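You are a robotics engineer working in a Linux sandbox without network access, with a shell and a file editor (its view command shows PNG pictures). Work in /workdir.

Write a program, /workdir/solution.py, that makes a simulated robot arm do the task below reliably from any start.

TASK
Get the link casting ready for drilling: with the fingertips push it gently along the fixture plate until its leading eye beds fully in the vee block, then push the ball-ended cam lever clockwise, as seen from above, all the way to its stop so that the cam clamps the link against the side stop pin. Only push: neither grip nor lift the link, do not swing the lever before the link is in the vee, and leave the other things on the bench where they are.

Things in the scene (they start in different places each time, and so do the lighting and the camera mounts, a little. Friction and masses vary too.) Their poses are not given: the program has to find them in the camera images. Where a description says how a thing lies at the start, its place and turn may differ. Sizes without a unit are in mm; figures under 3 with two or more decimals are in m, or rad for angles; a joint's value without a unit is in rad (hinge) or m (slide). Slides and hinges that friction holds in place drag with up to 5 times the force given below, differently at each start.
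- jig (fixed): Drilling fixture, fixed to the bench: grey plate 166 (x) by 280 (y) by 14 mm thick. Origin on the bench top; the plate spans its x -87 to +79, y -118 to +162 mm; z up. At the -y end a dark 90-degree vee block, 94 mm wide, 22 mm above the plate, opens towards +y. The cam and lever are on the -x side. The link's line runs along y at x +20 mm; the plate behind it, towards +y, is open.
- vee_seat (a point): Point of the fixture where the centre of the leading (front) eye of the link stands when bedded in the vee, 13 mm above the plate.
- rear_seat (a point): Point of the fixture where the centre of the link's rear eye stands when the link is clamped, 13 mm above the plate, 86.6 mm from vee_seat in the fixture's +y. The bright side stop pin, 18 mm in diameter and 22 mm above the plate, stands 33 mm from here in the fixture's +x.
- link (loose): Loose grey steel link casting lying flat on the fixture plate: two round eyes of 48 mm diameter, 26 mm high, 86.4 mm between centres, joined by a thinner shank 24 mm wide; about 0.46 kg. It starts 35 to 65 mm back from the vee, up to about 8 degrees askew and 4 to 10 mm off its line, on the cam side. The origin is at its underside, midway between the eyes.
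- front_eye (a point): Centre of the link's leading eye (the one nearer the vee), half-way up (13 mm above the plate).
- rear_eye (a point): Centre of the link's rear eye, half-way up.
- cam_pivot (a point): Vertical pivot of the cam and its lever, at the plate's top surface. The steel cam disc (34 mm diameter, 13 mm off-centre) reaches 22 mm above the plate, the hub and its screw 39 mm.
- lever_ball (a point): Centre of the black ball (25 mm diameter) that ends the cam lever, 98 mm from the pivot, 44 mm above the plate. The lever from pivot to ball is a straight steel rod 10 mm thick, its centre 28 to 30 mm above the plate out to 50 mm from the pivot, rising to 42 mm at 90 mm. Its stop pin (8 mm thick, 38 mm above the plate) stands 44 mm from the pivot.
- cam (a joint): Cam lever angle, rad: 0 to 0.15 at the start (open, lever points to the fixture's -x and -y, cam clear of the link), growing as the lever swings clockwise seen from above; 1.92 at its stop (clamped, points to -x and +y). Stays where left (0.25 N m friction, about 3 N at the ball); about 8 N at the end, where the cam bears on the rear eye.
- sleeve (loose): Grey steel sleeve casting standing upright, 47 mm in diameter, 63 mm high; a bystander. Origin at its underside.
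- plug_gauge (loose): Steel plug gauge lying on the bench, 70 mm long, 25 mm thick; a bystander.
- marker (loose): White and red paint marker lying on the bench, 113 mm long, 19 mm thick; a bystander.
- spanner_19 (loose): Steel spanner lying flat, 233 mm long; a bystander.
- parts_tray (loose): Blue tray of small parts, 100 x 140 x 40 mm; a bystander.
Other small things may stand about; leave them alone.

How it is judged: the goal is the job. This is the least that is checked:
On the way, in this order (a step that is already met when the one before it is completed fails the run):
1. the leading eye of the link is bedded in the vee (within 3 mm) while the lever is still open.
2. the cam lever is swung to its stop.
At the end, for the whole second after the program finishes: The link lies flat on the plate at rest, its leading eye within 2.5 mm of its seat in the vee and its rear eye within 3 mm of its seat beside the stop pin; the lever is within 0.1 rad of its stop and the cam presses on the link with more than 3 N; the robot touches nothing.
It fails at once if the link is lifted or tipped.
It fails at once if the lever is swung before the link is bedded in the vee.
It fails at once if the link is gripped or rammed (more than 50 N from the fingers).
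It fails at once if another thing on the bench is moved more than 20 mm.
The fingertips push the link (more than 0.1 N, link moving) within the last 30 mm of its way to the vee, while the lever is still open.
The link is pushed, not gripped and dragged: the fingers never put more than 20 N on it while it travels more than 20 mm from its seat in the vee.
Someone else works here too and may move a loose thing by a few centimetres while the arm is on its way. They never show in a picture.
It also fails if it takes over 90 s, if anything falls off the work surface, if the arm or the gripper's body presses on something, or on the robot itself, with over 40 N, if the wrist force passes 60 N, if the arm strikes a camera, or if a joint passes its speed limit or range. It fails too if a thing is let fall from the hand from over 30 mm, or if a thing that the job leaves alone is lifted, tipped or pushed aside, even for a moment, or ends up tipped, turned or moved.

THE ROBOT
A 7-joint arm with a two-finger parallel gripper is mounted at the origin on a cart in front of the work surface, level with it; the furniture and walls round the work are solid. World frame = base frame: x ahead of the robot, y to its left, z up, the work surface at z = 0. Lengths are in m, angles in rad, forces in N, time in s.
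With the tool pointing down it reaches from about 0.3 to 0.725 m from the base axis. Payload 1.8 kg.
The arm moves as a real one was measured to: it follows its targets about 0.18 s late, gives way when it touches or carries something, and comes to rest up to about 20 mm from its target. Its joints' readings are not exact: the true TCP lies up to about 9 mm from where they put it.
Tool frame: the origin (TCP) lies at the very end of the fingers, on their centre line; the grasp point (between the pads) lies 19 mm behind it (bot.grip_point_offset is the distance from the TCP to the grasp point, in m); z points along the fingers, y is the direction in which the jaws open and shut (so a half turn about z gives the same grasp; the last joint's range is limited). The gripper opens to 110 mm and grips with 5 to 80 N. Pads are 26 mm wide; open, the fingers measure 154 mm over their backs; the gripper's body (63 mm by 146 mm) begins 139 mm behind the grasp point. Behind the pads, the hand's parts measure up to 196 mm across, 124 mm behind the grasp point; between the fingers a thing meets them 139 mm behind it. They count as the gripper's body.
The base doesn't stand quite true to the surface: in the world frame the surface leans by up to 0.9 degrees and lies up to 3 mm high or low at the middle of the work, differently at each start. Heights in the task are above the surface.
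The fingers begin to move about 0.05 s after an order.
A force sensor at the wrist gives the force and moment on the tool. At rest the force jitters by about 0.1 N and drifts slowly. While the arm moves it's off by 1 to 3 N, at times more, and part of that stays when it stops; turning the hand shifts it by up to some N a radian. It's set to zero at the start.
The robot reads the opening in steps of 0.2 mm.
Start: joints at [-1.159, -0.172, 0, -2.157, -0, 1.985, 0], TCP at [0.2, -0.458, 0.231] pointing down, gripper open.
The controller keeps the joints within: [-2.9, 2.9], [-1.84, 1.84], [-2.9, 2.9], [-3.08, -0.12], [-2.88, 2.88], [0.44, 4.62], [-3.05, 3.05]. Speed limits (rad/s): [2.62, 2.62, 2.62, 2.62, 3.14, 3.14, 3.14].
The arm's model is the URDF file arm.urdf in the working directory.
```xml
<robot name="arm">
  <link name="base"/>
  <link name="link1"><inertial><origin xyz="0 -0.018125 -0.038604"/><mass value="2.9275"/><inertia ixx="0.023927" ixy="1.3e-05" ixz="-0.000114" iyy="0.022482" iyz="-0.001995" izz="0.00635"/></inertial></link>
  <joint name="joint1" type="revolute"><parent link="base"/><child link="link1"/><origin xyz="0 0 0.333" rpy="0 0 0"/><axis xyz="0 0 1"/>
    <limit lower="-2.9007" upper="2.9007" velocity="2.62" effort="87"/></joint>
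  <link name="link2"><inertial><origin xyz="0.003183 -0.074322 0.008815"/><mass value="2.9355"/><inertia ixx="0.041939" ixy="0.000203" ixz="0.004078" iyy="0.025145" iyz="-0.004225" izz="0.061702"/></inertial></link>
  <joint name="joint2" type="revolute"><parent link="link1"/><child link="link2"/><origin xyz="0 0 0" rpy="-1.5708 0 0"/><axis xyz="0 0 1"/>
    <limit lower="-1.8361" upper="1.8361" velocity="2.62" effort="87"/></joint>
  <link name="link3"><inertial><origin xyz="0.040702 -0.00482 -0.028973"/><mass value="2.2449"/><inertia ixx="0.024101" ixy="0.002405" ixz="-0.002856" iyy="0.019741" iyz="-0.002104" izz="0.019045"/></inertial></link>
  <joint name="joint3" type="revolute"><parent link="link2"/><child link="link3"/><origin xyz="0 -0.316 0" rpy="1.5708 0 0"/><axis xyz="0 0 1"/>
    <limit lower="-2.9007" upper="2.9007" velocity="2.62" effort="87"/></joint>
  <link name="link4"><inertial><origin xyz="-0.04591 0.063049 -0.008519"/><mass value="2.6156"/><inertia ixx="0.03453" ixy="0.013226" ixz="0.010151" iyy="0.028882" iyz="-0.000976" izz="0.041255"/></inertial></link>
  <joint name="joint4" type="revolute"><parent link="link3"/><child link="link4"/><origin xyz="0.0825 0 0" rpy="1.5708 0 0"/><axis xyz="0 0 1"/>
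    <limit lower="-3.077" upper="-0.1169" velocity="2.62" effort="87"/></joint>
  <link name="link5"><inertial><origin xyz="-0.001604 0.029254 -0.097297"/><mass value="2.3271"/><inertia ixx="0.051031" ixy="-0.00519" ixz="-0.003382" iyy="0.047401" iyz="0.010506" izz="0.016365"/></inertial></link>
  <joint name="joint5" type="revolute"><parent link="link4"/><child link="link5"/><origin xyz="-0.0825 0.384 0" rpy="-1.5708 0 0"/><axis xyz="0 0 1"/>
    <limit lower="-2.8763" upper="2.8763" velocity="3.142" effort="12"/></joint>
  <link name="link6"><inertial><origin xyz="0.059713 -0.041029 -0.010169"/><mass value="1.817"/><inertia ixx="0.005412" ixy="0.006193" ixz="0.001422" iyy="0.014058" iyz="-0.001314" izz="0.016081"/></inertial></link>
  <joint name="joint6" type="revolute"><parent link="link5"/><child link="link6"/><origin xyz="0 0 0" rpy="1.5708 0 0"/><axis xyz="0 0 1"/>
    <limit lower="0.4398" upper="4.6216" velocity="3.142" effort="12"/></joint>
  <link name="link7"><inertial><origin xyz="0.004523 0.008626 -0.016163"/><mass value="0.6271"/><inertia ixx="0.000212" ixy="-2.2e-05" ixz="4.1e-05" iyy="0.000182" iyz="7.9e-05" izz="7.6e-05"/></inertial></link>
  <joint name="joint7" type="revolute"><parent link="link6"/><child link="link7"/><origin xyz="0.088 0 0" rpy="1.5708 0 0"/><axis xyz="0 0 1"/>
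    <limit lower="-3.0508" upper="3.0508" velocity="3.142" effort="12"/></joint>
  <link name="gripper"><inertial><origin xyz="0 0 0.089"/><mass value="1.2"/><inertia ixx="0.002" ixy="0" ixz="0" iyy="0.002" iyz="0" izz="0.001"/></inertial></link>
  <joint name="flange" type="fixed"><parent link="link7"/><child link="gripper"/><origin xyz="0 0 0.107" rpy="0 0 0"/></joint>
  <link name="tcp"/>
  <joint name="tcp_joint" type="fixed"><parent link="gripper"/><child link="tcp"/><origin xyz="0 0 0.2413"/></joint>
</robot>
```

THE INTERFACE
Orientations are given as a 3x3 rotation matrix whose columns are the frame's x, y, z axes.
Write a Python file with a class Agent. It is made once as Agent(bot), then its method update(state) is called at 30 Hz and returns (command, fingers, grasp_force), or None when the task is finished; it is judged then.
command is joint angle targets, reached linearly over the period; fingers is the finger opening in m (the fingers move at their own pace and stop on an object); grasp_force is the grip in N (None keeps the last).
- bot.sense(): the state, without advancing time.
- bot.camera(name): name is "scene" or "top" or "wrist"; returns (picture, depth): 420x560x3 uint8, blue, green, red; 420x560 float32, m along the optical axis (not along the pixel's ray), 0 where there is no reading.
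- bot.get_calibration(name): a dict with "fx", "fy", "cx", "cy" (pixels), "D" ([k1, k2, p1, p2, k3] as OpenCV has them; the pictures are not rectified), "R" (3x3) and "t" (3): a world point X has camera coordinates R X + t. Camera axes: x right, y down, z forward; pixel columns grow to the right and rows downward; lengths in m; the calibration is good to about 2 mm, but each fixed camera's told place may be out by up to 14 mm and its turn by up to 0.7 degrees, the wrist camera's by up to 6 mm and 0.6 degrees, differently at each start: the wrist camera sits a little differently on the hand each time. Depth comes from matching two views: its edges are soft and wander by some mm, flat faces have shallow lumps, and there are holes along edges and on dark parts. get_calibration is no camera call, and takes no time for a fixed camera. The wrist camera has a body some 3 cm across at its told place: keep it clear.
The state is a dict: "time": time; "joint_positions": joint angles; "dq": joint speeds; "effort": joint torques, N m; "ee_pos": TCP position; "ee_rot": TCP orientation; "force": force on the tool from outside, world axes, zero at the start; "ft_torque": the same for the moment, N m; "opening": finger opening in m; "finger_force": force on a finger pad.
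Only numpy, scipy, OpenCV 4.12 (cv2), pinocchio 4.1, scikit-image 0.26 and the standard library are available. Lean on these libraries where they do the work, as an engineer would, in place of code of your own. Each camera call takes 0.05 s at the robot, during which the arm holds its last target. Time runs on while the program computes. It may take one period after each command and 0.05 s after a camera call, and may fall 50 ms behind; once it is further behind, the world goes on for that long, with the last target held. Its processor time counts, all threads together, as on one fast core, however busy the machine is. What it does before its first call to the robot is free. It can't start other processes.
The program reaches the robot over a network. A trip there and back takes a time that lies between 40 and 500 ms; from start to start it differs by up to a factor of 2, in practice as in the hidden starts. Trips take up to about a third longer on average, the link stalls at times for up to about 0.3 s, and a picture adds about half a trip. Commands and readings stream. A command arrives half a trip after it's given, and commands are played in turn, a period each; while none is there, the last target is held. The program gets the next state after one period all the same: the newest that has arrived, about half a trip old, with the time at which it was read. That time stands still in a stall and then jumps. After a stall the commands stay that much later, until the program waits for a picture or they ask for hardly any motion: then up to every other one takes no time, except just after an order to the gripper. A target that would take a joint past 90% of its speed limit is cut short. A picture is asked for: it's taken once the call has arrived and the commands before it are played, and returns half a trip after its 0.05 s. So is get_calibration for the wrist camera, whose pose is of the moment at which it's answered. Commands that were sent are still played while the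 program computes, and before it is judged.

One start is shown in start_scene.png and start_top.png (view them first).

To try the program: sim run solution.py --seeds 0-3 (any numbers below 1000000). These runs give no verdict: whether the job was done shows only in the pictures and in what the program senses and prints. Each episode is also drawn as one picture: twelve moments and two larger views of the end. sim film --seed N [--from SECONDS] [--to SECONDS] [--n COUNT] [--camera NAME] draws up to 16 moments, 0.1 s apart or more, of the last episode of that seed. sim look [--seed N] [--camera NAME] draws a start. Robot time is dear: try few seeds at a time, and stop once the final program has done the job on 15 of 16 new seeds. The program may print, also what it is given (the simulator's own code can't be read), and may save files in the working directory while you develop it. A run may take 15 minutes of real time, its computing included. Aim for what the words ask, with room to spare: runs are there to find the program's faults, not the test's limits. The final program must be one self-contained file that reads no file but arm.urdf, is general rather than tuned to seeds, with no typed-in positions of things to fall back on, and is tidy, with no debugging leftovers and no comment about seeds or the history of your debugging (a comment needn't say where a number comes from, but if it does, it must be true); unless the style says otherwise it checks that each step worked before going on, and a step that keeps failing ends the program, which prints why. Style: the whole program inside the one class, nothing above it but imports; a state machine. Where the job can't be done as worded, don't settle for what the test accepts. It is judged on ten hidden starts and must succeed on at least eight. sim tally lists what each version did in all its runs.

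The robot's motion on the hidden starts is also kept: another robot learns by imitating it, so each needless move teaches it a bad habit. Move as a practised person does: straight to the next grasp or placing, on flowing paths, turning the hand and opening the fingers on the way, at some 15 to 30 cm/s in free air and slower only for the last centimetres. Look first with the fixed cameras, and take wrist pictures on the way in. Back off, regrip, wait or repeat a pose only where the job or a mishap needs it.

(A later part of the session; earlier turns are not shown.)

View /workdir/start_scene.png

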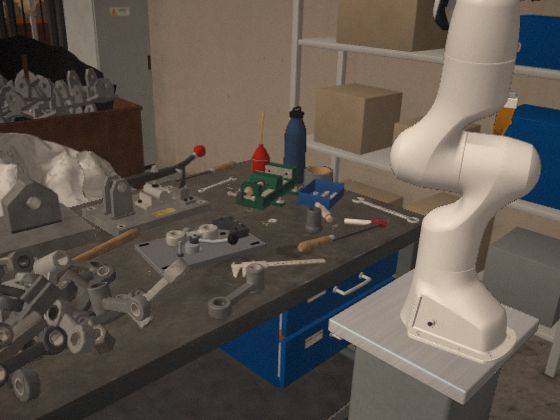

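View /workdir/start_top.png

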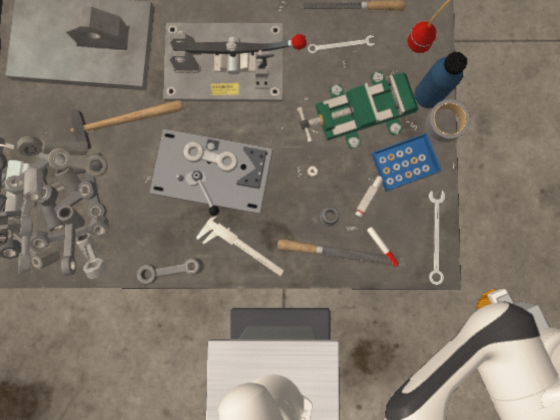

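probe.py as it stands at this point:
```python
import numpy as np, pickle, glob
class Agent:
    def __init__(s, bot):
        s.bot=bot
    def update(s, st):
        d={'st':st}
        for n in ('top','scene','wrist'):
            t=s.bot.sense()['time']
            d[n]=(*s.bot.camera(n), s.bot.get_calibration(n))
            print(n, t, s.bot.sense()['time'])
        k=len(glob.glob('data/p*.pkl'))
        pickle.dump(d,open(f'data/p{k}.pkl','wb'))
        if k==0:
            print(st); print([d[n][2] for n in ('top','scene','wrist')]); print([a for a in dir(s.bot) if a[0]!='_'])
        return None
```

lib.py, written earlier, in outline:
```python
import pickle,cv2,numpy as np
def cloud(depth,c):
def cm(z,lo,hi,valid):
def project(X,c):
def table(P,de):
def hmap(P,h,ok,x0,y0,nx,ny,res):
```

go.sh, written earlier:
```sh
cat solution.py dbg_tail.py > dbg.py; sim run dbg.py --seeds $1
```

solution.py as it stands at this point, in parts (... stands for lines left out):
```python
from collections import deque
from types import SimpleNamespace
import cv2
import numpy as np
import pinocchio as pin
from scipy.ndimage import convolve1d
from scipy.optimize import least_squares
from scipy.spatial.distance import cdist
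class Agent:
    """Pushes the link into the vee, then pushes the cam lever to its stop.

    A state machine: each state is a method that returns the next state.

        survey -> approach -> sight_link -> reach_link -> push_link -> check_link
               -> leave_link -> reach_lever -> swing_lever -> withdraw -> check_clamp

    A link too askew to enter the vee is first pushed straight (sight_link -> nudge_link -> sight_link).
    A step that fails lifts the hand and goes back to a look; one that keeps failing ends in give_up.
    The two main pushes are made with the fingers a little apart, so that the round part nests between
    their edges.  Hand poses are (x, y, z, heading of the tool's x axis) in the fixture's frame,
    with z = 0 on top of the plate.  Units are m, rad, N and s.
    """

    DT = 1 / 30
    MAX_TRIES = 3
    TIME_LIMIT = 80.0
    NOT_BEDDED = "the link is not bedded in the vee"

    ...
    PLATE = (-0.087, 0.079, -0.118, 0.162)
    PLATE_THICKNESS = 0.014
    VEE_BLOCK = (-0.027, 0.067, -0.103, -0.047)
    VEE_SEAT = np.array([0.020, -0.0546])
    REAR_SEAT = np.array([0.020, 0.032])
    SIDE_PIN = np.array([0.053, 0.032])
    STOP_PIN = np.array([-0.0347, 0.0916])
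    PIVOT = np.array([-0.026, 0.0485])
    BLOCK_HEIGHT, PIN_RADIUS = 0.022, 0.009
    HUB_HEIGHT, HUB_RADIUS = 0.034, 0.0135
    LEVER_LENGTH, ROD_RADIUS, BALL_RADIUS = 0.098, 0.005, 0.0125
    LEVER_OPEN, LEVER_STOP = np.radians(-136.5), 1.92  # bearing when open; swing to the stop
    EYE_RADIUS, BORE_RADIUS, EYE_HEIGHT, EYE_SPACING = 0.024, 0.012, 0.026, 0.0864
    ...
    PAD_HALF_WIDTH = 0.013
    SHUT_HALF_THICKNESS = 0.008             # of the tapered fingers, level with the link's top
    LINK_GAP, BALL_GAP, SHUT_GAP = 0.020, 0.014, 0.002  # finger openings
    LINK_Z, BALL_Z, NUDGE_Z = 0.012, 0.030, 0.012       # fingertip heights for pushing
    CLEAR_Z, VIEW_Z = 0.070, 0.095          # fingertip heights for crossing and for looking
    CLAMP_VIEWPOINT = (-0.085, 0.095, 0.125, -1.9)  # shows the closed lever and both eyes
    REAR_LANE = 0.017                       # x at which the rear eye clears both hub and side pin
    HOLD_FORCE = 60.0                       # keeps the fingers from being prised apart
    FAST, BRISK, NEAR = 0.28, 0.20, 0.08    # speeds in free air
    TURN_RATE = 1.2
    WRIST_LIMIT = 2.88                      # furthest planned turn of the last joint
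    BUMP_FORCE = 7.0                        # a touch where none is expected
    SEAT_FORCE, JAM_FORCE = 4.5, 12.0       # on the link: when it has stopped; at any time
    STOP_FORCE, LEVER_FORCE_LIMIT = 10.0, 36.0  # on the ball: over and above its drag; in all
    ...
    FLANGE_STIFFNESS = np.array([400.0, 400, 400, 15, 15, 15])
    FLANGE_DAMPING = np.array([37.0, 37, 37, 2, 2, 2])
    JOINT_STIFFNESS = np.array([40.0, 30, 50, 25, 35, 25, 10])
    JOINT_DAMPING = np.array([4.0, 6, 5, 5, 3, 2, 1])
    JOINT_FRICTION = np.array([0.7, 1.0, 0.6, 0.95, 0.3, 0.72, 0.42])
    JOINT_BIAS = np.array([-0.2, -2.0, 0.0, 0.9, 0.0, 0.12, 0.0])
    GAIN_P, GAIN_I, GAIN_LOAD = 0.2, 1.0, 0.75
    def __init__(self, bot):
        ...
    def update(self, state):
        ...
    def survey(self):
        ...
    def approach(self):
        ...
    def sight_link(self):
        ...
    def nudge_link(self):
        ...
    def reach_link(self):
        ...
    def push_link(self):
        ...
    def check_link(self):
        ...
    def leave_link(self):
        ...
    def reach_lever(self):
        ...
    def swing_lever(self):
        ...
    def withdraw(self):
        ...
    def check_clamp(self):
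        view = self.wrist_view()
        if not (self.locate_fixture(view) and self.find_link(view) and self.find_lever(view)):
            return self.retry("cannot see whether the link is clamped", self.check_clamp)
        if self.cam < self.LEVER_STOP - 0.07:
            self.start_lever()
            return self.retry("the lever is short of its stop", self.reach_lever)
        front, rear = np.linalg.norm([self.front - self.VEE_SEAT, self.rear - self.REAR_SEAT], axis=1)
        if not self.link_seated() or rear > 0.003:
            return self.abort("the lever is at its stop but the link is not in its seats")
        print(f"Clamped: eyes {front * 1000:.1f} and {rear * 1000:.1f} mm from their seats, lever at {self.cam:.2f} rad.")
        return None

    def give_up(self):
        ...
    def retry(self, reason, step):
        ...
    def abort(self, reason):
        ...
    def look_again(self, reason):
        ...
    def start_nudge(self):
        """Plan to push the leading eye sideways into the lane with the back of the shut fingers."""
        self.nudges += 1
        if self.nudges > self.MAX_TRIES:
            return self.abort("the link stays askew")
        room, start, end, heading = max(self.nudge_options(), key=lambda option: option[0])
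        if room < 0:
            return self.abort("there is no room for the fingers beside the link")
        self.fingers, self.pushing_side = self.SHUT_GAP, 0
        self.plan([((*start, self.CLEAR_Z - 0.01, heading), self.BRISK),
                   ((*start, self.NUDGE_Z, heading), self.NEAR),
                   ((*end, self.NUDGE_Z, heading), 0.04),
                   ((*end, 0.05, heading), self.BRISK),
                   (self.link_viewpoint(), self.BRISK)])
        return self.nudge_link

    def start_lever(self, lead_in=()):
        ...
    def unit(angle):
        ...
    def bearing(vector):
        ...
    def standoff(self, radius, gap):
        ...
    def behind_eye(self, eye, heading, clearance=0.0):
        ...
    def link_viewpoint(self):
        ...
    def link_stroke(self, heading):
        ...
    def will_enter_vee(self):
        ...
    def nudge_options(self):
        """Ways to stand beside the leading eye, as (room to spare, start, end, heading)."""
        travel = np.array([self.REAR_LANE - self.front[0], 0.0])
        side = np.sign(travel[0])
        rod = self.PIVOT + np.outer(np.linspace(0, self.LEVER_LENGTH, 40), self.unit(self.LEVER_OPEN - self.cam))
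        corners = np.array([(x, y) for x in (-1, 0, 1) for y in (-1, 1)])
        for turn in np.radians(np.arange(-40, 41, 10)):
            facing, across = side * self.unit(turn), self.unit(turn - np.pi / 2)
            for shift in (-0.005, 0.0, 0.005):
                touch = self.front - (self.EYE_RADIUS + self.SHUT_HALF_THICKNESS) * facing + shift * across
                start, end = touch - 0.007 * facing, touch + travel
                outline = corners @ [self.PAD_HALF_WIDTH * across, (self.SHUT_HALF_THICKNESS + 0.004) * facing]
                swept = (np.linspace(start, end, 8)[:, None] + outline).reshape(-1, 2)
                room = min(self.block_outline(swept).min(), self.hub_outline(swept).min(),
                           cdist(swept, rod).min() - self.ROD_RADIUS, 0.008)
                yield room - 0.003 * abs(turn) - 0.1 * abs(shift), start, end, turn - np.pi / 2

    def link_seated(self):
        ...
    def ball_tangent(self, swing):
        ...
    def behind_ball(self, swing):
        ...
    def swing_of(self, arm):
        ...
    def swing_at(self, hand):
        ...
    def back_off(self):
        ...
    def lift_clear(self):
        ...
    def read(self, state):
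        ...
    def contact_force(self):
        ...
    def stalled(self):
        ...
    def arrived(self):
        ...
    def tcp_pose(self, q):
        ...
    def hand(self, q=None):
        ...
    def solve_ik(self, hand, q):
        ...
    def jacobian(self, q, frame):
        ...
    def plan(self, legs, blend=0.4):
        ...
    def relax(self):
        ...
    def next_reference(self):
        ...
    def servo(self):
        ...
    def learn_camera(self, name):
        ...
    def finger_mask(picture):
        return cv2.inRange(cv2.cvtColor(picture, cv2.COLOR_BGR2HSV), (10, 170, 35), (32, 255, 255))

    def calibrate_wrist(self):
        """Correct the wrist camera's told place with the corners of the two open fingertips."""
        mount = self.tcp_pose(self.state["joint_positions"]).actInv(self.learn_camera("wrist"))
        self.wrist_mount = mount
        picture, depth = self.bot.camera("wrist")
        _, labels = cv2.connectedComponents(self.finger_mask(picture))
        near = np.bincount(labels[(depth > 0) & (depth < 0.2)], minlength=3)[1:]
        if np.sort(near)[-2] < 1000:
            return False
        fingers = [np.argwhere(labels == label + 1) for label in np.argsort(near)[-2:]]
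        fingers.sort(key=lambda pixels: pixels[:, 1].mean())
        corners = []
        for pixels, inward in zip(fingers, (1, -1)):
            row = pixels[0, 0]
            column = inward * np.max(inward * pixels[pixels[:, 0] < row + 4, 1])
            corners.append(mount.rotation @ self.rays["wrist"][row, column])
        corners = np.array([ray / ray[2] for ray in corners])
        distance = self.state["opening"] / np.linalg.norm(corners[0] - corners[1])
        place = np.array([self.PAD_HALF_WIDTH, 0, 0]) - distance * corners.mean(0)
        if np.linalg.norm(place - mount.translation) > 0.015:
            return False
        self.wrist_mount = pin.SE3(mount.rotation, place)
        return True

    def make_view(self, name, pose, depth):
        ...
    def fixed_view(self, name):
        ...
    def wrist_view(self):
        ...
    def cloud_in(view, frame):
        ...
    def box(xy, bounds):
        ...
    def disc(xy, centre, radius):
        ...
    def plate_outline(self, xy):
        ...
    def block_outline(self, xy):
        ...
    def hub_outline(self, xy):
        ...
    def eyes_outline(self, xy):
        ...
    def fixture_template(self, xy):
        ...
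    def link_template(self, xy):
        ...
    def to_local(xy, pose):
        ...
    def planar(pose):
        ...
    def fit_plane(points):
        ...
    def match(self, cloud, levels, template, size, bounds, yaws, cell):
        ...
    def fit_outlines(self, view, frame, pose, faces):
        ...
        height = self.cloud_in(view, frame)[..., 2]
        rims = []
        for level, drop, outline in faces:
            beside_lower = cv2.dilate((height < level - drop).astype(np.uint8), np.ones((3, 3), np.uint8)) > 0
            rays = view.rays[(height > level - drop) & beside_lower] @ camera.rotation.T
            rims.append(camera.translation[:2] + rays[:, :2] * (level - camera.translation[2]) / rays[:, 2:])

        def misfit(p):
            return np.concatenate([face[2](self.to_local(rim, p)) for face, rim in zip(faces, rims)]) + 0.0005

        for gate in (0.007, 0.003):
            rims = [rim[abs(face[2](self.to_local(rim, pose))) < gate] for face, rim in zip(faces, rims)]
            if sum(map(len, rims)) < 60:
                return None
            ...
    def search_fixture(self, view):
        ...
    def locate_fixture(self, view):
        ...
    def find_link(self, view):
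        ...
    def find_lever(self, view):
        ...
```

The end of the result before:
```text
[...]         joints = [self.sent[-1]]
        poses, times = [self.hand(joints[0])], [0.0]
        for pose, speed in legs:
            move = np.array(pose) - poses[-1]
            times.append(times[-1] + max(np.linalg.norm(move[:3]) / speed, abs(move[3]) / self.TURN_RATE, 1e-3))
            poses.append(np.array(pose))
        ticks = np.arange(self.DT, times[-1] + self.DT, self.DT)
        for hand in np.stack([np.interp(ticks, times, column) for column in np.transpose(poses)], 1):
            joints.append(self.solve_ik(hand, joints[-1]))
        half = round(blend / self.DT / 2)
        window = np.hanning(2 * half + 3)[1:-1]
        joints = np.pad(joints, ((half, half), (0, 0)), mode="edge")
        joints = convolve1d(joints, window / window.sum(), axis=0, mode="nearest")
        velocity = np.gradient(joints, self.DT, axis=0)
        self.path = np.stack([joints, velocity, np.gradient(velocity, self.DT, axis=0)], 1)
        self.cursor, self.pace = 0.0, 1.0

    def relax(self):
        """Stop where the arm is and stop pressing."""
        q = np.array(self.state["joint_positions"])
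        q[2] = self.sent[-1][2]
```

```bash
cd /workdir; python - <<'E'
s=open('solution.py').read()
def rep(a,b,n=1):
    global s
    assert s.count(a)==n,(a,s.count(a))
    s=s.replace(a,b)
rep('''mm from their seats, lever at {self.cam:.2f} rad.")''','''mm from their seats, "
              f"lever at {self.cam:.2f} rad.")''')
rep("        def misfit(p):\n","        def misfit(p):  # soft depth edges put the rims about half a millimetre inside the outlines\n")
rep('''    A link too askew to enter the vee is first pushed straight (sight_link -> nudge_link -> sight_link).
    A step that fails lifts the hand and goes back to a look; one that keeps failing ends in give_up.
    The two main pushes are made with the fingers a little apart, so that the round part nests between
    their edges.  Hand poses are (x, y, z, heading of the tool's x axis) in the fixture's frame,
    with z = 0 on top of the plate.  Units are m, rad, N and s.
''','''    A link too askew to enter the vee is first pushed straight (nudge_link, then sight_link again).
    A step that fails lifts the hand and goes back to a look; one that keeps failing ends in give_up.
    The two main pushes are made with the fingers a little apart, so that the round part nests
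    between their edges.

    Hand poses are (x, y, z, heading of the tool's x axis) in the fixture's frame as the cameras
    find it, with z = 0 on top of the plate.  Units are m, rad, N and s.
''')
rep("as (room to spare, start, end, heading)","as (merit, start, end, heading).  The merit is the\n        room to spare, less a little for turning the hand and for pushing off centre")
rep("        room, start, end, heading = max(","        merit, start, end, heading = max(")
rep("        if room < 0:","        if merit < 0:")
open('solution.py','w').write(s)
E
sim run solution.py --seeds 100-103 | grep -v -e drawn -e printed;  sim run solution.py --seeds 104-107 | grep -v -e printed
```

```text
seed 100: ran (15.9 s, 0.38 s of it while the program computed)
  peaks (forces smoothed over 0.04 s; joint_speed as a share of its limit): {'wrist_N': 22.28, 'joint_speed': 0.36}
    Clamped: eyes 1.1 and 1.2 mm from their seats, lever at 1.90 rad.
seed 101: ran (19.92 s, 0.54 s of it while the program computed)
  peaks (forces smoothed over 0.04 s; joint_speed as a share of its limit): {'wrist_N': 24.92, 'joint_speed': 0.43}
    Clamped: eyes 0.9 and 1.1 mm from their seats, lever at 1.91 rad.
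seed 102: ran (15.89 s, 0.4 s of it while the program computed)
  peaks (forces smoothed over 0.04 s; joint_speed as a share of its limit): {'wrist_N': 30.65, 'joint_speed': 0.38}
    Clamped: eyes 1.0 and 1.2 mm from their seats, lever at 1.91 rad.
seed 103: ran (16.77 s, 0.44 s of it while the program computed)
  peaks (forces smoothed over 0.04 s; joint_speed as a share of its limit): {'wrist_N': 29.85, 'joint_speed': 0.43}
    Clamped: eyes 0.8 and 1.1 mm from their seats, lever at 1.91 rad.
4 run
seed 104: ran (15.66 s, 0.45 s of it while the program computed)
  peaks (forces smoothed over 0.04 s; joint_speed as a share of its limit): {'wrist_N': 24.37, 'joint_speed': 0.38}
    Clamped: eyes 1.1 and 1.4 mm from their seats, lever at 1.91 rad.
seed 105: ran (20.32 s, 0.52 s of it while the program computed)
  peaks (forces smoothed over 0.04 s; joint_speed as a share of its limit): {'wrist_N': 29.89, 'joint_speed': 0.41}
    Clamped: eyes 1.1 and 1.3 mm from their seats, lever at 1.90 rad.
seed 106: ran (15.57 s, 0.41 s of it while the program computed)
  peaks (forces smoothed over 0.04 s; joint_speed as a share of its limit): {'wrist_N': 28.91, 'joint_speed': 0.42}
    The fingertips do not show in the wrist picture: using the camera's told place.
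    Clamped: eyes 1.3 and 1.5 mm from their seats, lever at 1.91 rad.
seed 107: ran (15.5 s, 0.49 s of it while the program computed)
  peaks (forces smoothed over 0.04 s; joint_speed as a share of its limit): {'wrist_N': 22.47, 'joint_speed': 0.45}
    Clamped: eyes 1.1 and 1.3 mm from their seats, lever at 1.90 rad.
seed 104 drawn, picture: /workdir/pics/film_63_104.png
seed 105 drawn, picture: /workdir/pics/film_63_105.png
seed 106 drawn, picture: /workdir/pics/film_63_106.png
seed 107 drawn, picture: /workdir/pics/film_63_107.png
4 run
```

```bash
cd /workdir; sim run probe.py --seeds 106 >/dev/null; cat > v.py <<'E'
from lib import *
from solution import Agent
r=[]
for k in (8,0,3):
    im,de,c=pickle.load(open(f'data/p{k}.pkl','rb'))['wrist']; h=cv2.cvtColor(im,cv2.COLOR_BGR2HSV); m=(de>0)&(de<.2); m[330:]=0; m=cv2.erode(m.astype(np.uint8),np.ones((5,5)))>0
    print(np.percentile(h[m],[.5,5,50,95,99.5],axis=0).T)
    r.append(np.vstack([im,cv2.cvtColor(Agent.finger_mask(im),cv2.COLOR_GRAY2BGR)]))
cv2.imwrite('pics/a.png',np.hstack(r))
E
python v.py
```

View /workdir/pics/a.png

```text
[[ 15.  16.  17.  19.  19.]
 [154. 176. 215. 229. 240.]
 [ 67.  71. 109. 224. 235.]]
[[ 17.  17.  18.  19.  20.]
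 [197. 205. 219. 228. 237.]
 [ 67.  73.  96. 209. 218.]]
[[ 15.  16.  17.  19.  19.]
 [185. 194. 220. 233. 241.]
 [ 82.  85. 125. 236. 244.]]
```

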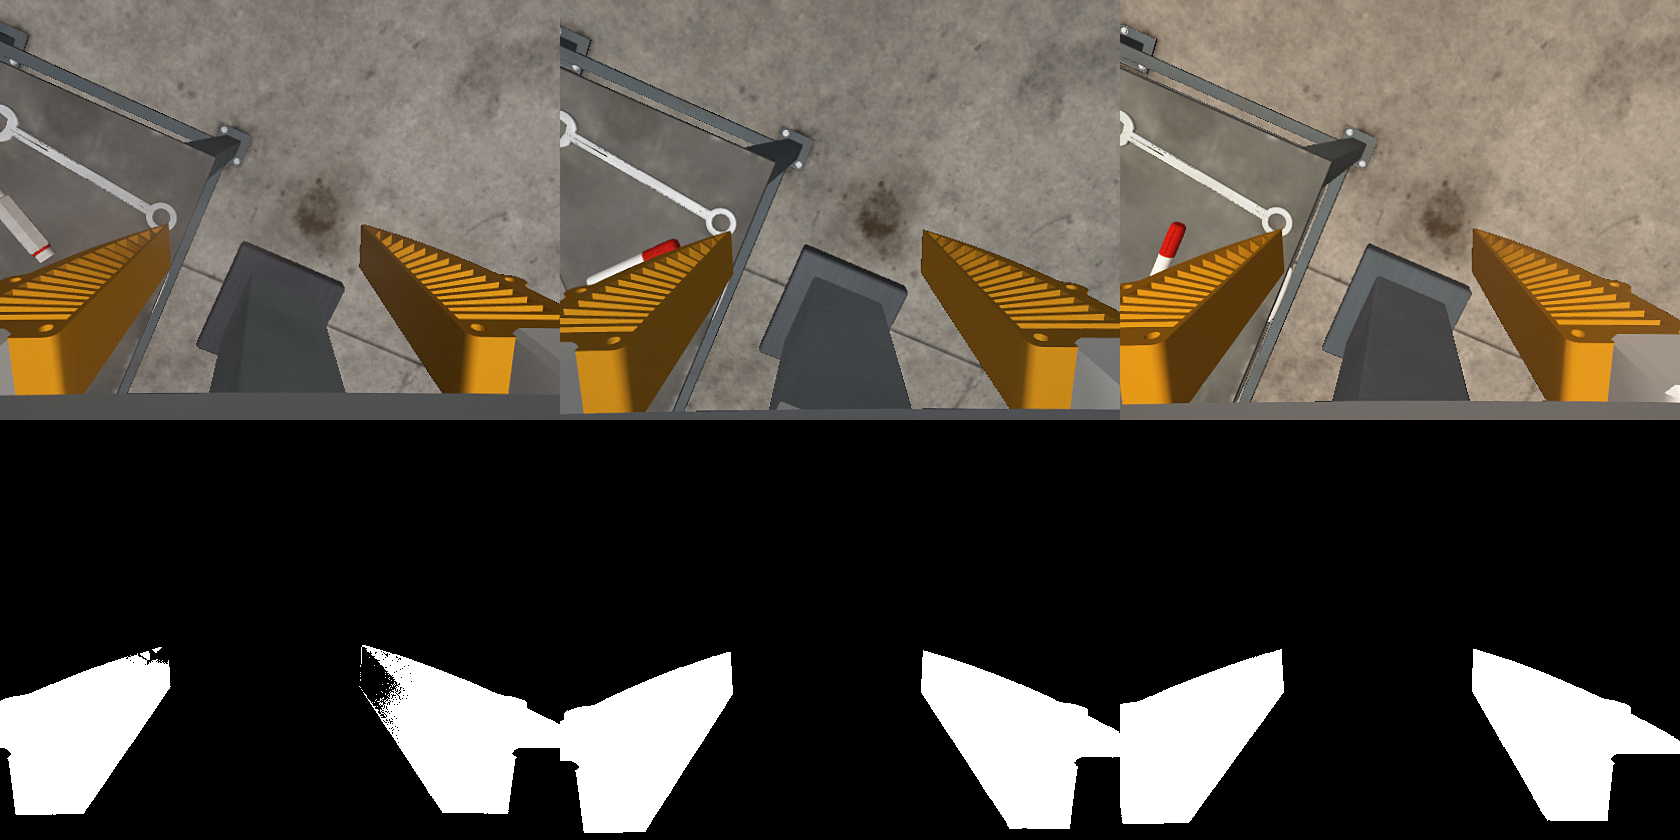

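```bash
cd /workdir; cat > v.py <<'E'
import pickle,glob,numpy as np,cv2
from solution import Agent
np.set_printoptions(suppress=True,precision=1)
class B:
    def camera(s,n): return s.p
    def get_calibration(s,n): return s.c
for f in sorted(glob.glob('data/[pr]*.pkl')):
    d=pickle.load(open(f,'rb')); b=B()
    if 'data/p' in f: b.p,b.c,st=d['wrist'][:2],d['wrist'][2],d['st']
    else: b.c,b.p,st=d[1][0][2],d[1][1][2],d[0][0]['st']
    o=[]
    for S in (170,125,110,95):
        a=Agent(b); a.finger_mask=lambda p:cv2.inRange(cv2.cvtColor(p,cv2.COLOR_BGR2HSV),(10,S,35),(32,255,255)); a.read(st); ok=a.calibrate_wrist(); e=a.wrist_mount.translation*1e3-[67.6,2.9,-219.6]; o.append(f'{int(ok)} {e} {np.linalg.norm(e):.1f}')
    print(f,*o,sep=' | ')
E
python v.py
```

```text
data/p0.pkl | 1 [ 4.3 -1.2  2. ] 4.9 | 1 [ 4.3 -1.2  2. ] 4.9 | 1 [ 4.  -1.2  1.9] 4.6 | 1 [ 4.  -1.2  1.9] 4.6
data/p1.pkl | 1 [ 5.2 -1.2 -0.2] 5.3 | 1 [ 5.2 -1.5 -1.4] 5.6 | 1 [ 5.2 -1.5 -1.4] 5.6 | 1 [ 5.2 -1.5 -1.4] 5.6
data/p2.pkl | 1 [0.9 0.2 2.5] 2.6 | 1 [0.6 0.2 2.4] 2.5 | 1 [0.6 0.2 2.4] 2.5 | 1 [0.6 0.2 2.4] 2.5
data/p3.pkl | 1 [3.5 4.2 0.6] 5.5 | 1 [3.5 4.2 0.6] 5.5 | 1 [3.5 4.2 0.6] 5.5 | 1 [3.2 4.2 0.6] 5.3
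data/p4.pkl | 1 [-0.5 -0.  -3.9] 3.9 | 1 [-0.5 -0.  -3.9] 3.9 | 1 [-0.5 -0.  -3.9] 3.9 | 1 [-0.5 -0.  -3.9] 3.9
data/p5.pkl | 1 [1.7 1.6 1.5] 2.8 | 1 [1.7 1.6 1.5] 2.8 | 1 [1.7 1.6 1.5] 2.8 | 1 [2.  1.4 0.3] 2.5
data/p6.pkl | 1 [ 1.5 -1.5  4.9] 5.3 | 1 [ 1.5 -1.5  4.9] 5.3 | 1 [ 1.5 -1.5  4.9] 5.3 | 1 [ 1.5 -1.5  4.9] 5.3
data/p7.pkl | 1 [-3.6 -1.5 -0.9] 4.0 | 1 [-3.6 -1.8 -2.1] 4.5 | 1 [-3.6 -1.8 -2.1] 4.5 | 1 [-3.6 -1.8 -2.1] 4.5
data/p8.pkl | 0 [-0.   0.1  0. ] 0.1 | 1 [0.3 0.2 2.3] 2.4 | 1 [ 0.6 -0.1  1.2] 1.4 | 1 [ 0.6 -0.1  1.2] 1.4
data/r1996.pkl | 1 [-1.  -1.   2.1] 2.5 | 1 [-1.  -1.   2.1] 2.5 | 1 [-1.  -1.   2.1] 2.5 | 1 [-1.3 -1.   2. ] 2.6
data/r2830.pkl | 1 [-3.6 -1.5 -0.9] 4.0 | 1 [-3.6 -1.8 -2.1] 4.5 | 1 [-3.6 -1.8 -2.1] 4.5 | 1 [-3.6 -1.8 -2.1] 4.5
data/r4057.pkl | 1 [ 1.5 -1.5  4.9] 5.3 | 1 [ 1.5 -1.5  4.9] 5.3 | 1 [ 1.5 -1.5  4.9] 5.3 | 1 [ 1.5 -1.5  4.9] 5.3
data/r5776.pkl | 1 [ 5.2 -1.2 -0.2] 5.3 | 1 [ 5.5 -1.5 -1.4] 5.9 | 1 [ 5.2 -1.5 -1.4] 5.6 | 1 [ 5.2 -1.5 -1.4] 5.6
data/r5931.pkl | 1 [3.5 4.2 0.6] 5.5 | 1 [3.5 4.2 0.6] 5.5 | 1 [3.5 4.2 0.6] 5.5 | 1 [3.2 4.2 0.6] 5.3
data/r6011.pkl | 1 [-0.5 -0.  -3.9] 3.9 | 1 [-0.5 -0.  -3.9] 3.9 | 1 [-0.5 -0.  -3.9] 3.9 | 1 [-0.5 -0.  -3.9] 3.9
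data/r6792.pkl | 1 [0.6 5.8 4.7] 7.5 | 1 [0.9 5.5 3.6] 6.7 | 1 [0.9 5.5 3.6] 6.7 | 1 [0.9 5.5 3.6] 6.7
data/r7793.pkl | 1 [1.7 1.6 1.5] 2.8 | 1 [1.7 1.6 1.5] 2.8 | 1 [1.7 1.6 1.5] 2.8 | 1 [2.  1.4 0.3] 2.5
data/r8048.pkl | 1 [2.3 1.6 1.6] 3.2 | 1 [2.3 1.6 1.6] 3.2 | 1 [2.3 1.6 1.6] 3.2 | 1 [2.3 1.6 1.6] 3.2
data/r8079.pkl | 1 [ 0.1 -2.6  2.3] 3.5 | 1 [ 0.1 -2.6  2.3] 3.5 | 1 [ 0.1 -2.6  2.3] 3.5 | 1 [ 0.1 -2.6  2.3] 3.5
data/r8182.pkl | 1 [ 4.  -0.4  3.1] 5.1 | 1 [ 4.  -0.4  3.1] 5.1 | 1 [ 4.  -0.4  3.1] 5.1 | 1 [ 4.  -0.4  3.1] 5.1
data/r8876.pkl | 1 [ 4.3 -1.2  2. ] 4.9 | 1 [ 4.  -1.2  1.9] 4.6 | 1 [ 4.  -1.2  1.9] 4.6 | 1 [ 4.  -1.2  1.9] 4.6
data/r9081.pkl | 1 [0.9 0.2 2.5] 2.6 | 1 [0.6 0.2 2.4] 2.5 | 1 [0.6 0.2 2.4] 2.5 | 1 [0.6 0.2 2.4] 2.5
```

```bash
cd /workdir; sed -i 's/(10, 170, 35)/(10, 110, 35)/; s/mount.translation) > 0.015/mount.translation) > 0.010/' solution.py; for r in 200-203 204-207; do sim run solution.py --seeds $r | grep -v -e printed; done
```

```text
seed 200: ran (20.05 s, 0.59 s of it while the program computed)
  peaks (forces smoothed over 0.04 s; joint_speed as a share of its limit): {'wrist_N': 31.88, 'joint_speed': 0.45}
    Clamped: eyes 0.9 and 1.1 mm from their seats, lever at 1.91 rad.
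seed 201: ran (15.47 s, 0.35 s of it while the program computed)
  peaks (forces smoothed over 0.04 s; joint_speed as a share of its limit): {'wrist_N': 19.15, 'joint_speed': 0.43}
    Clamped: eyes 0.8 and 1.0 mm from their seats, lever at 1.91 rad.
seed 202: ran (16.5 s, 0.4 s of it while the program computed)
  peaks (forces smoothed over 0.04 s; joint_speed as a share of its limit): {'wrist_N': 30.76, 'joint_speed': 0.44}
    Clamped: eyes 1.3 and 1.3 mm from their seats, lever at 1.92 rad.
seed 203: ran (16.66 s, 0.4 s of it while the program computed)
  peaks (forces smoothed over 0.04 s; joint_speed as a share of its limit): {'wrist_N': 28.23, 'joint_speed': 0.37}
    Clamped: eyes 1.3 and 1.3 mm from their seats, lever at 1.91 rad.
seed 200 drawn, picture: /workdir/pics/film_68_200.png
seed 201 drawn, picture: /workdir/pics/film_68_201.png
seed 202 drawn, picture: /workdir/pics/film_68_202.png
seed 203 drawn, picture: /workdir/pics/film_68_203.png
4 run
seed 204: ran (16.38 s, 0.44 s of it while the program computed)
  peaks (forces smoothed over 0.04 s; joint_speed as a share of its limit): {'wrist_N': 24.71, 'joint_speed': 0.4}
    Clamped: eyes 0.9 and 1.1 mm from their seats, lever at 1.91 rad.
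seed 205: ran (15.72 s, 0.49 s of it while the program computed)
  peaks (forces smoothed over 0.04 s; joint_speed as a share of its limit): {'wrist_N': 22.83, 'joint_speed': 0.4}
    Clamped: eyes 1.1 and 1.5 mm from their seats, lever at 1.89 rad.
seed 206: ran (19.17 s, 0.46 s of it while the program computed)
  peaks (forces smoothed over 0.04 s; joint_speed as a share of its limit): {'wrist_N': 26.55, 'joint_speed': 0.41}
    Clamped: eyes 0.9 and 1.2 mm from their seats, lever at 1.91 rad.
seed 207: ran (15.65 s, 0.4 s of it while the program computed)
  peaks (forces smoothed over 0.04 s; joint_speed as a share of its limit): {'wrist_N': 22.64, 'joint_speed': 0.41}
    Clamped: eyes 1.2 and 1.4 mm from their seats, lever at 1.89 rad.
seed 204 drawn, picture: /workdir/pics/film_72_204.png
seed 205 drawn, picture: /workdir/pics/film_72_205.png
seed 206 drawn, picture: /workdir/pics/film_72_206.png
seed 207 drawn, picture: /workdir/pics/film_72_207.png
4 run
```

```bash
cd /workdir; for r in 208-211 212-215; do sim run solution.py --seeds $r | grep -v -e printed -e drawn; done; sim tally | tail -30
python - <<'E'
import cv2,glob,numpy as np
ims=[]
for s in range(200,216):
    f=sorted(glob.glob(f'pics/film_*_{s}.png'))[-1]; im=cv2.imread(f); w=im[675:,:600][:330,:400].copy(); cv2.putText(w,str(s),(330,20),0,.7,(0,255,255),2); ims.append(w)
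cv2.imwrite('pics/a.png',np.vstack([np.hstack(ims[i:i+4]) for i in range(0,16,4)]))
E
```

View /workdir/pics/a.png

View /workdir/pics/film_68_200.png

```text
seed 208: ran (19.36 s, 0.49 s of it while the program computed)
  peaks (forces smoothed over 0.04 s; joint_speed as a share of its limit): {'wrist_N': 30.63, 'joint_speed': 0.42}
    Clamped: eyes 1.0 and 1.2 mm from their seats, lever at 1.91 rad.
seed 209: ran (16.48 s, 0.39 s of it while the program computed)
  peaks (forces smoothed over 0.04 s; joint_speed as a share of its limit): {'wrist_N': 22.4, 'joint_speed': 0.41}
    Clamped: eyes 1.2 and 1.4 mm from their seats, lever at 1.91 rad.
seed 210: ran (15.76 s, 0.39 s of it while the program computed)
  peaks (forces smoothed over 0.04 s; joint_speed as a share of its limit): {'wrist_N': 23.15, 'joint_speed': 0.43}
    Clamped: eyes 1.1 and 1.2 mm from their seats, lever at 1.91 rad.
seed 211: ran (16.83 s, 0.3 s of it while the program computed)
  peaks (forces smoothed over 0.04 s; joint_speed as a share of its limit): {'wrist_N': 32.02, 'joint_speed': 0.45}
    Clamped: eyes 1.2 and 1.3 mm from their seats, lever at 1.92 rad.
4 run
seed 212: ran (15.93 s, 0.39 s of it while the program computed)
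  peaks (forces smoothed over 0.04 s; joint_speed as a share of its limit): {'wrist_N': 28.06, 'joint_speed': 0.44}
    Clamped: eyes 0.9 and 1.0 mm from their seats, lever at 1.92 rad.
seed 213: ran (16.14 s, 0.41 s of it while the program computed)
  peaks (forces smoothed over 0.04 s; joint_speed as a share of its limit): {'wrist_N': 27.43, 'joint_speed': 0.4}
    Clamped: eyes 1.1 and 1.3 mm from their seats, lever at 1.91 rad.
seed 214: ran (16.42 s, 0.42 s of it while the program computed)
  peaks (forces smoothed over 0.04 s; joint_speed as a share of its limit): {'wrist_N': 29.33, 'joint_speed': 0.44}
    Clamped: eyes 0.8 and 1.1 mm from their seats, lever at 1.91 rad.
seed 215: ran (19.82 s, 0.47 s of it while the program computed)
  peaks (forces smoothed over 0.04 s; joint_speed as a share of its limit): {'wrist_N': 25.37, 'joint_speed': 0.43}
    Clamped: eyes 0.7 and 0.9 mm from their seats, lever at 1.92 rad.
4 run
version 1, probe.py: 9 runs, on seeds 0-7,106; peak wrist force 0 N, highest fall 0 mm, largest shift of a thing to be left alone 0 mm
version 2, probe2.py: 2 runs, on seeds 0-1; peak wrist force 1 N, highest fall 0 mm, largest shift of a thing to be left alone 0 mm
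version 3, dbg.py: 2 runs, on seeds 0-1; peak wrist force 21 N, highest fall 0 mm, largest shift of a thing to be left alone 0 mm
version 4, dbg.py: 4 runs, on seeds 2-5; peak wrist force 26 N, highest fall 0 mm, largest shift of a thing to be left alone 0 mm
version 5, dbg.py: 4 runs, on seeds 6-9; peak wrist force 32 N, highest fall 0 mm, largest shift of a thing to be left alone 0 mm
version 6, probe3.py: 30 runs, on seeds 10-39; peak wrist force 0 N, highest fall 0 mm, largest shift of a thing to be left alone 0 mm
version 7, dbg.py: 2 runs, on seeds 8,15; peak wrist force 26 N, highest fall 0 mm, largest shift of a thing to be left alone 0 mm
version 8, inj1.py: 1 runs, on seeds 8; peak wrist force 23 N, highest fall 0 mm, largest shift of a thing to be left alone 0 mm
version 9, inj2.py: 1 runs, on seeds 29; peak wrist force 29 N, highest fall 0 mm, largest shift of a thing to be left alone 0 mm
version 10, inj2.py: 1 runs, on seeds 21; peak wrist force 26 N, highest fall 0 mm, largest shift of a thing to be left alone 0 mm
version 11, solution.py: 8 runs, on seeds 100-107; peak wrist force 31 N, highest fall 0 mm, largest shift of a thing to be left alone 0 mm
version 12, solution.py as it stands: 16 runs, on seeds 200-215; peak wrist force 32 N, highest fall 0 mm, largest shift of a thing to be left alone 0 mm
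```

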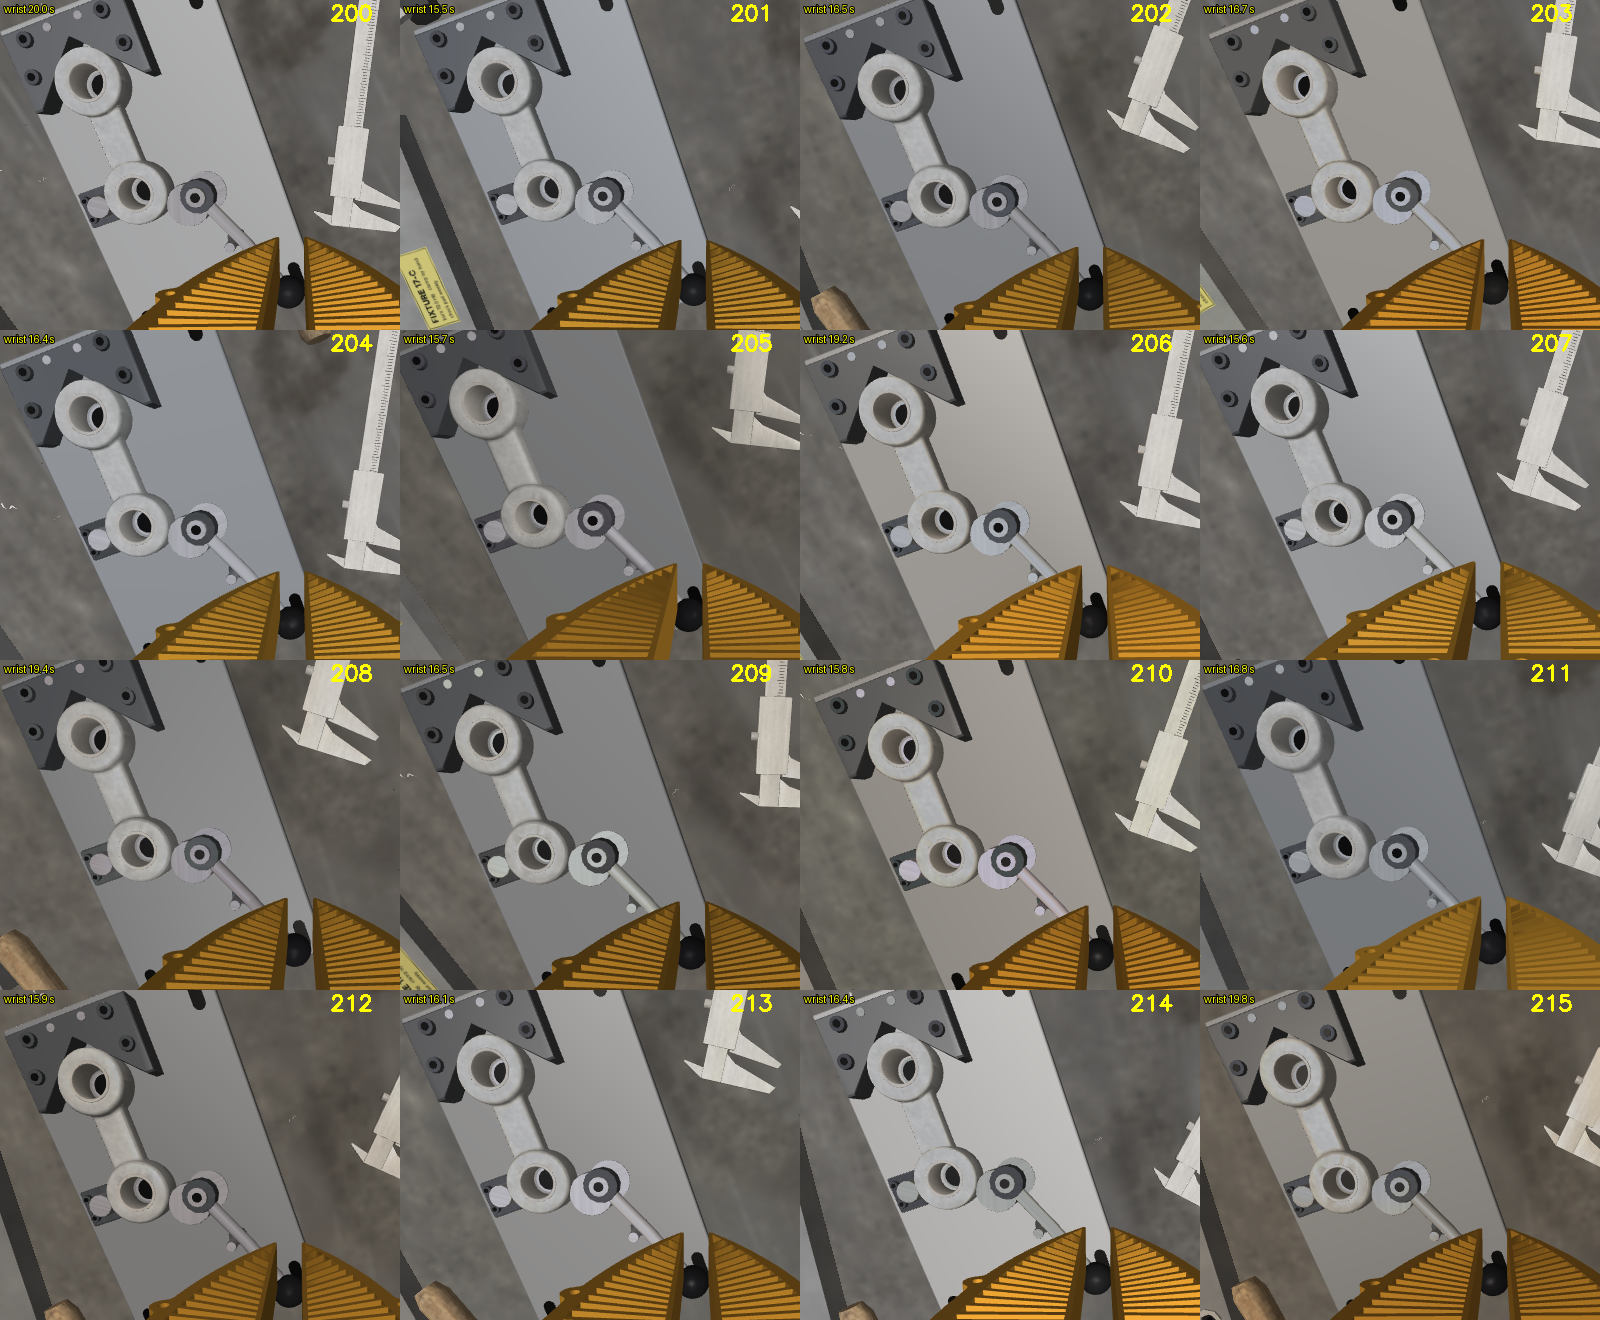

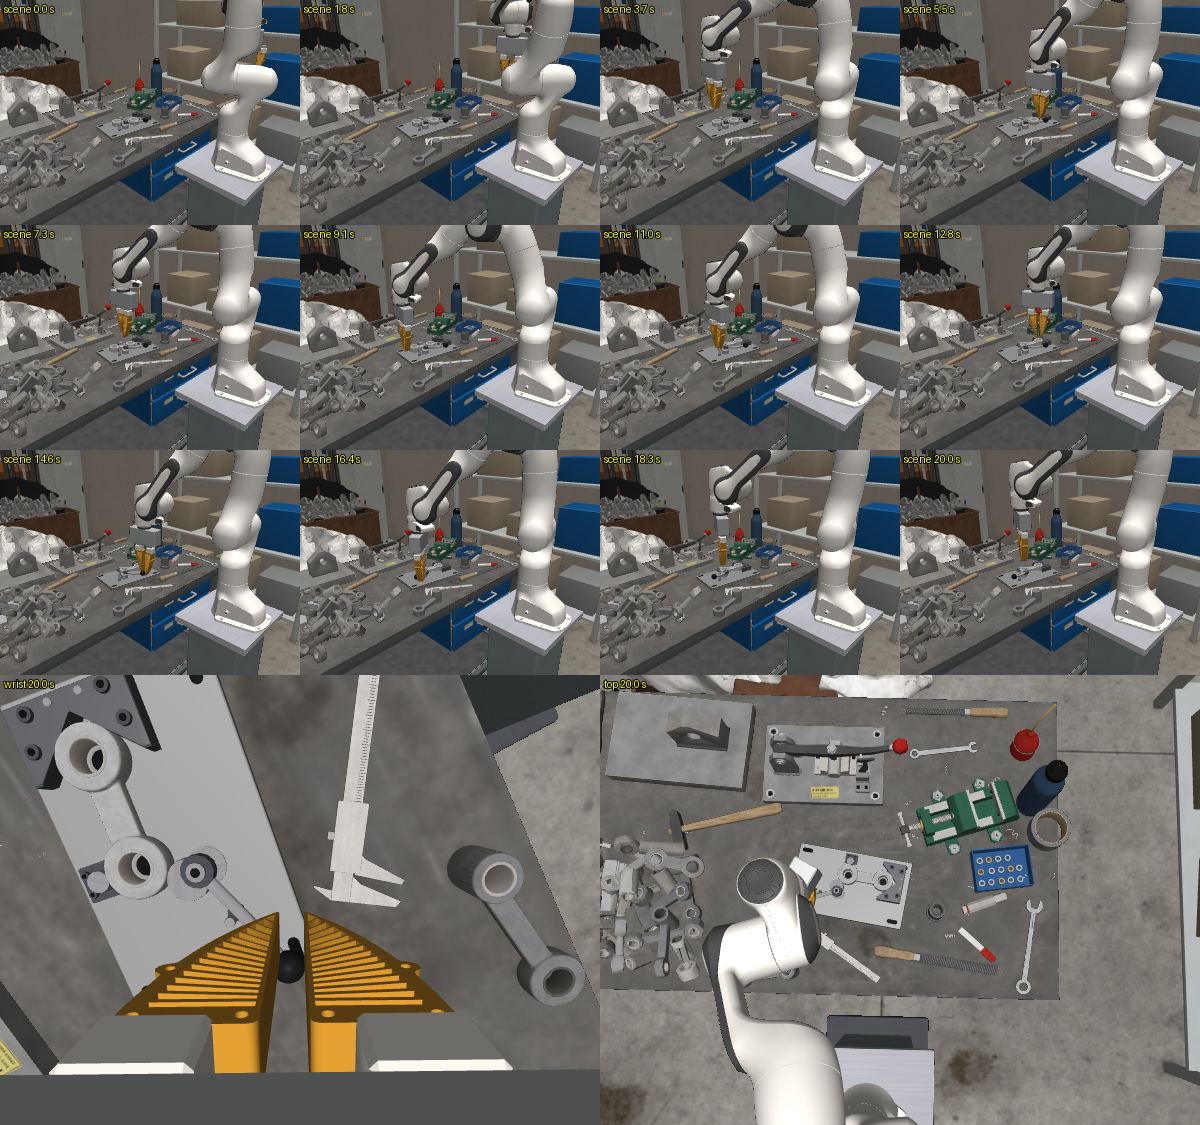

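```bash
cd /workdir; mkdir -p dev; mv data go.sh dev/; for f in *.py; do [ $f = solution.py ] || mv $f dev/; done; rm -rf __pycache__; ls; grep -n -i -E 'seed|debug|pickle|open\(' solution.py; sim tally | tail -1
```

```text
arm.urdf
dev
pics
solution.py
start_scene.png
start_top.png
version 12, solution.py as it stands: 16 runs, on seeds 200-215; peak wrist force 32 N, highest fall 0 mm, largest shift of a thing to be left alone 0 mm
```

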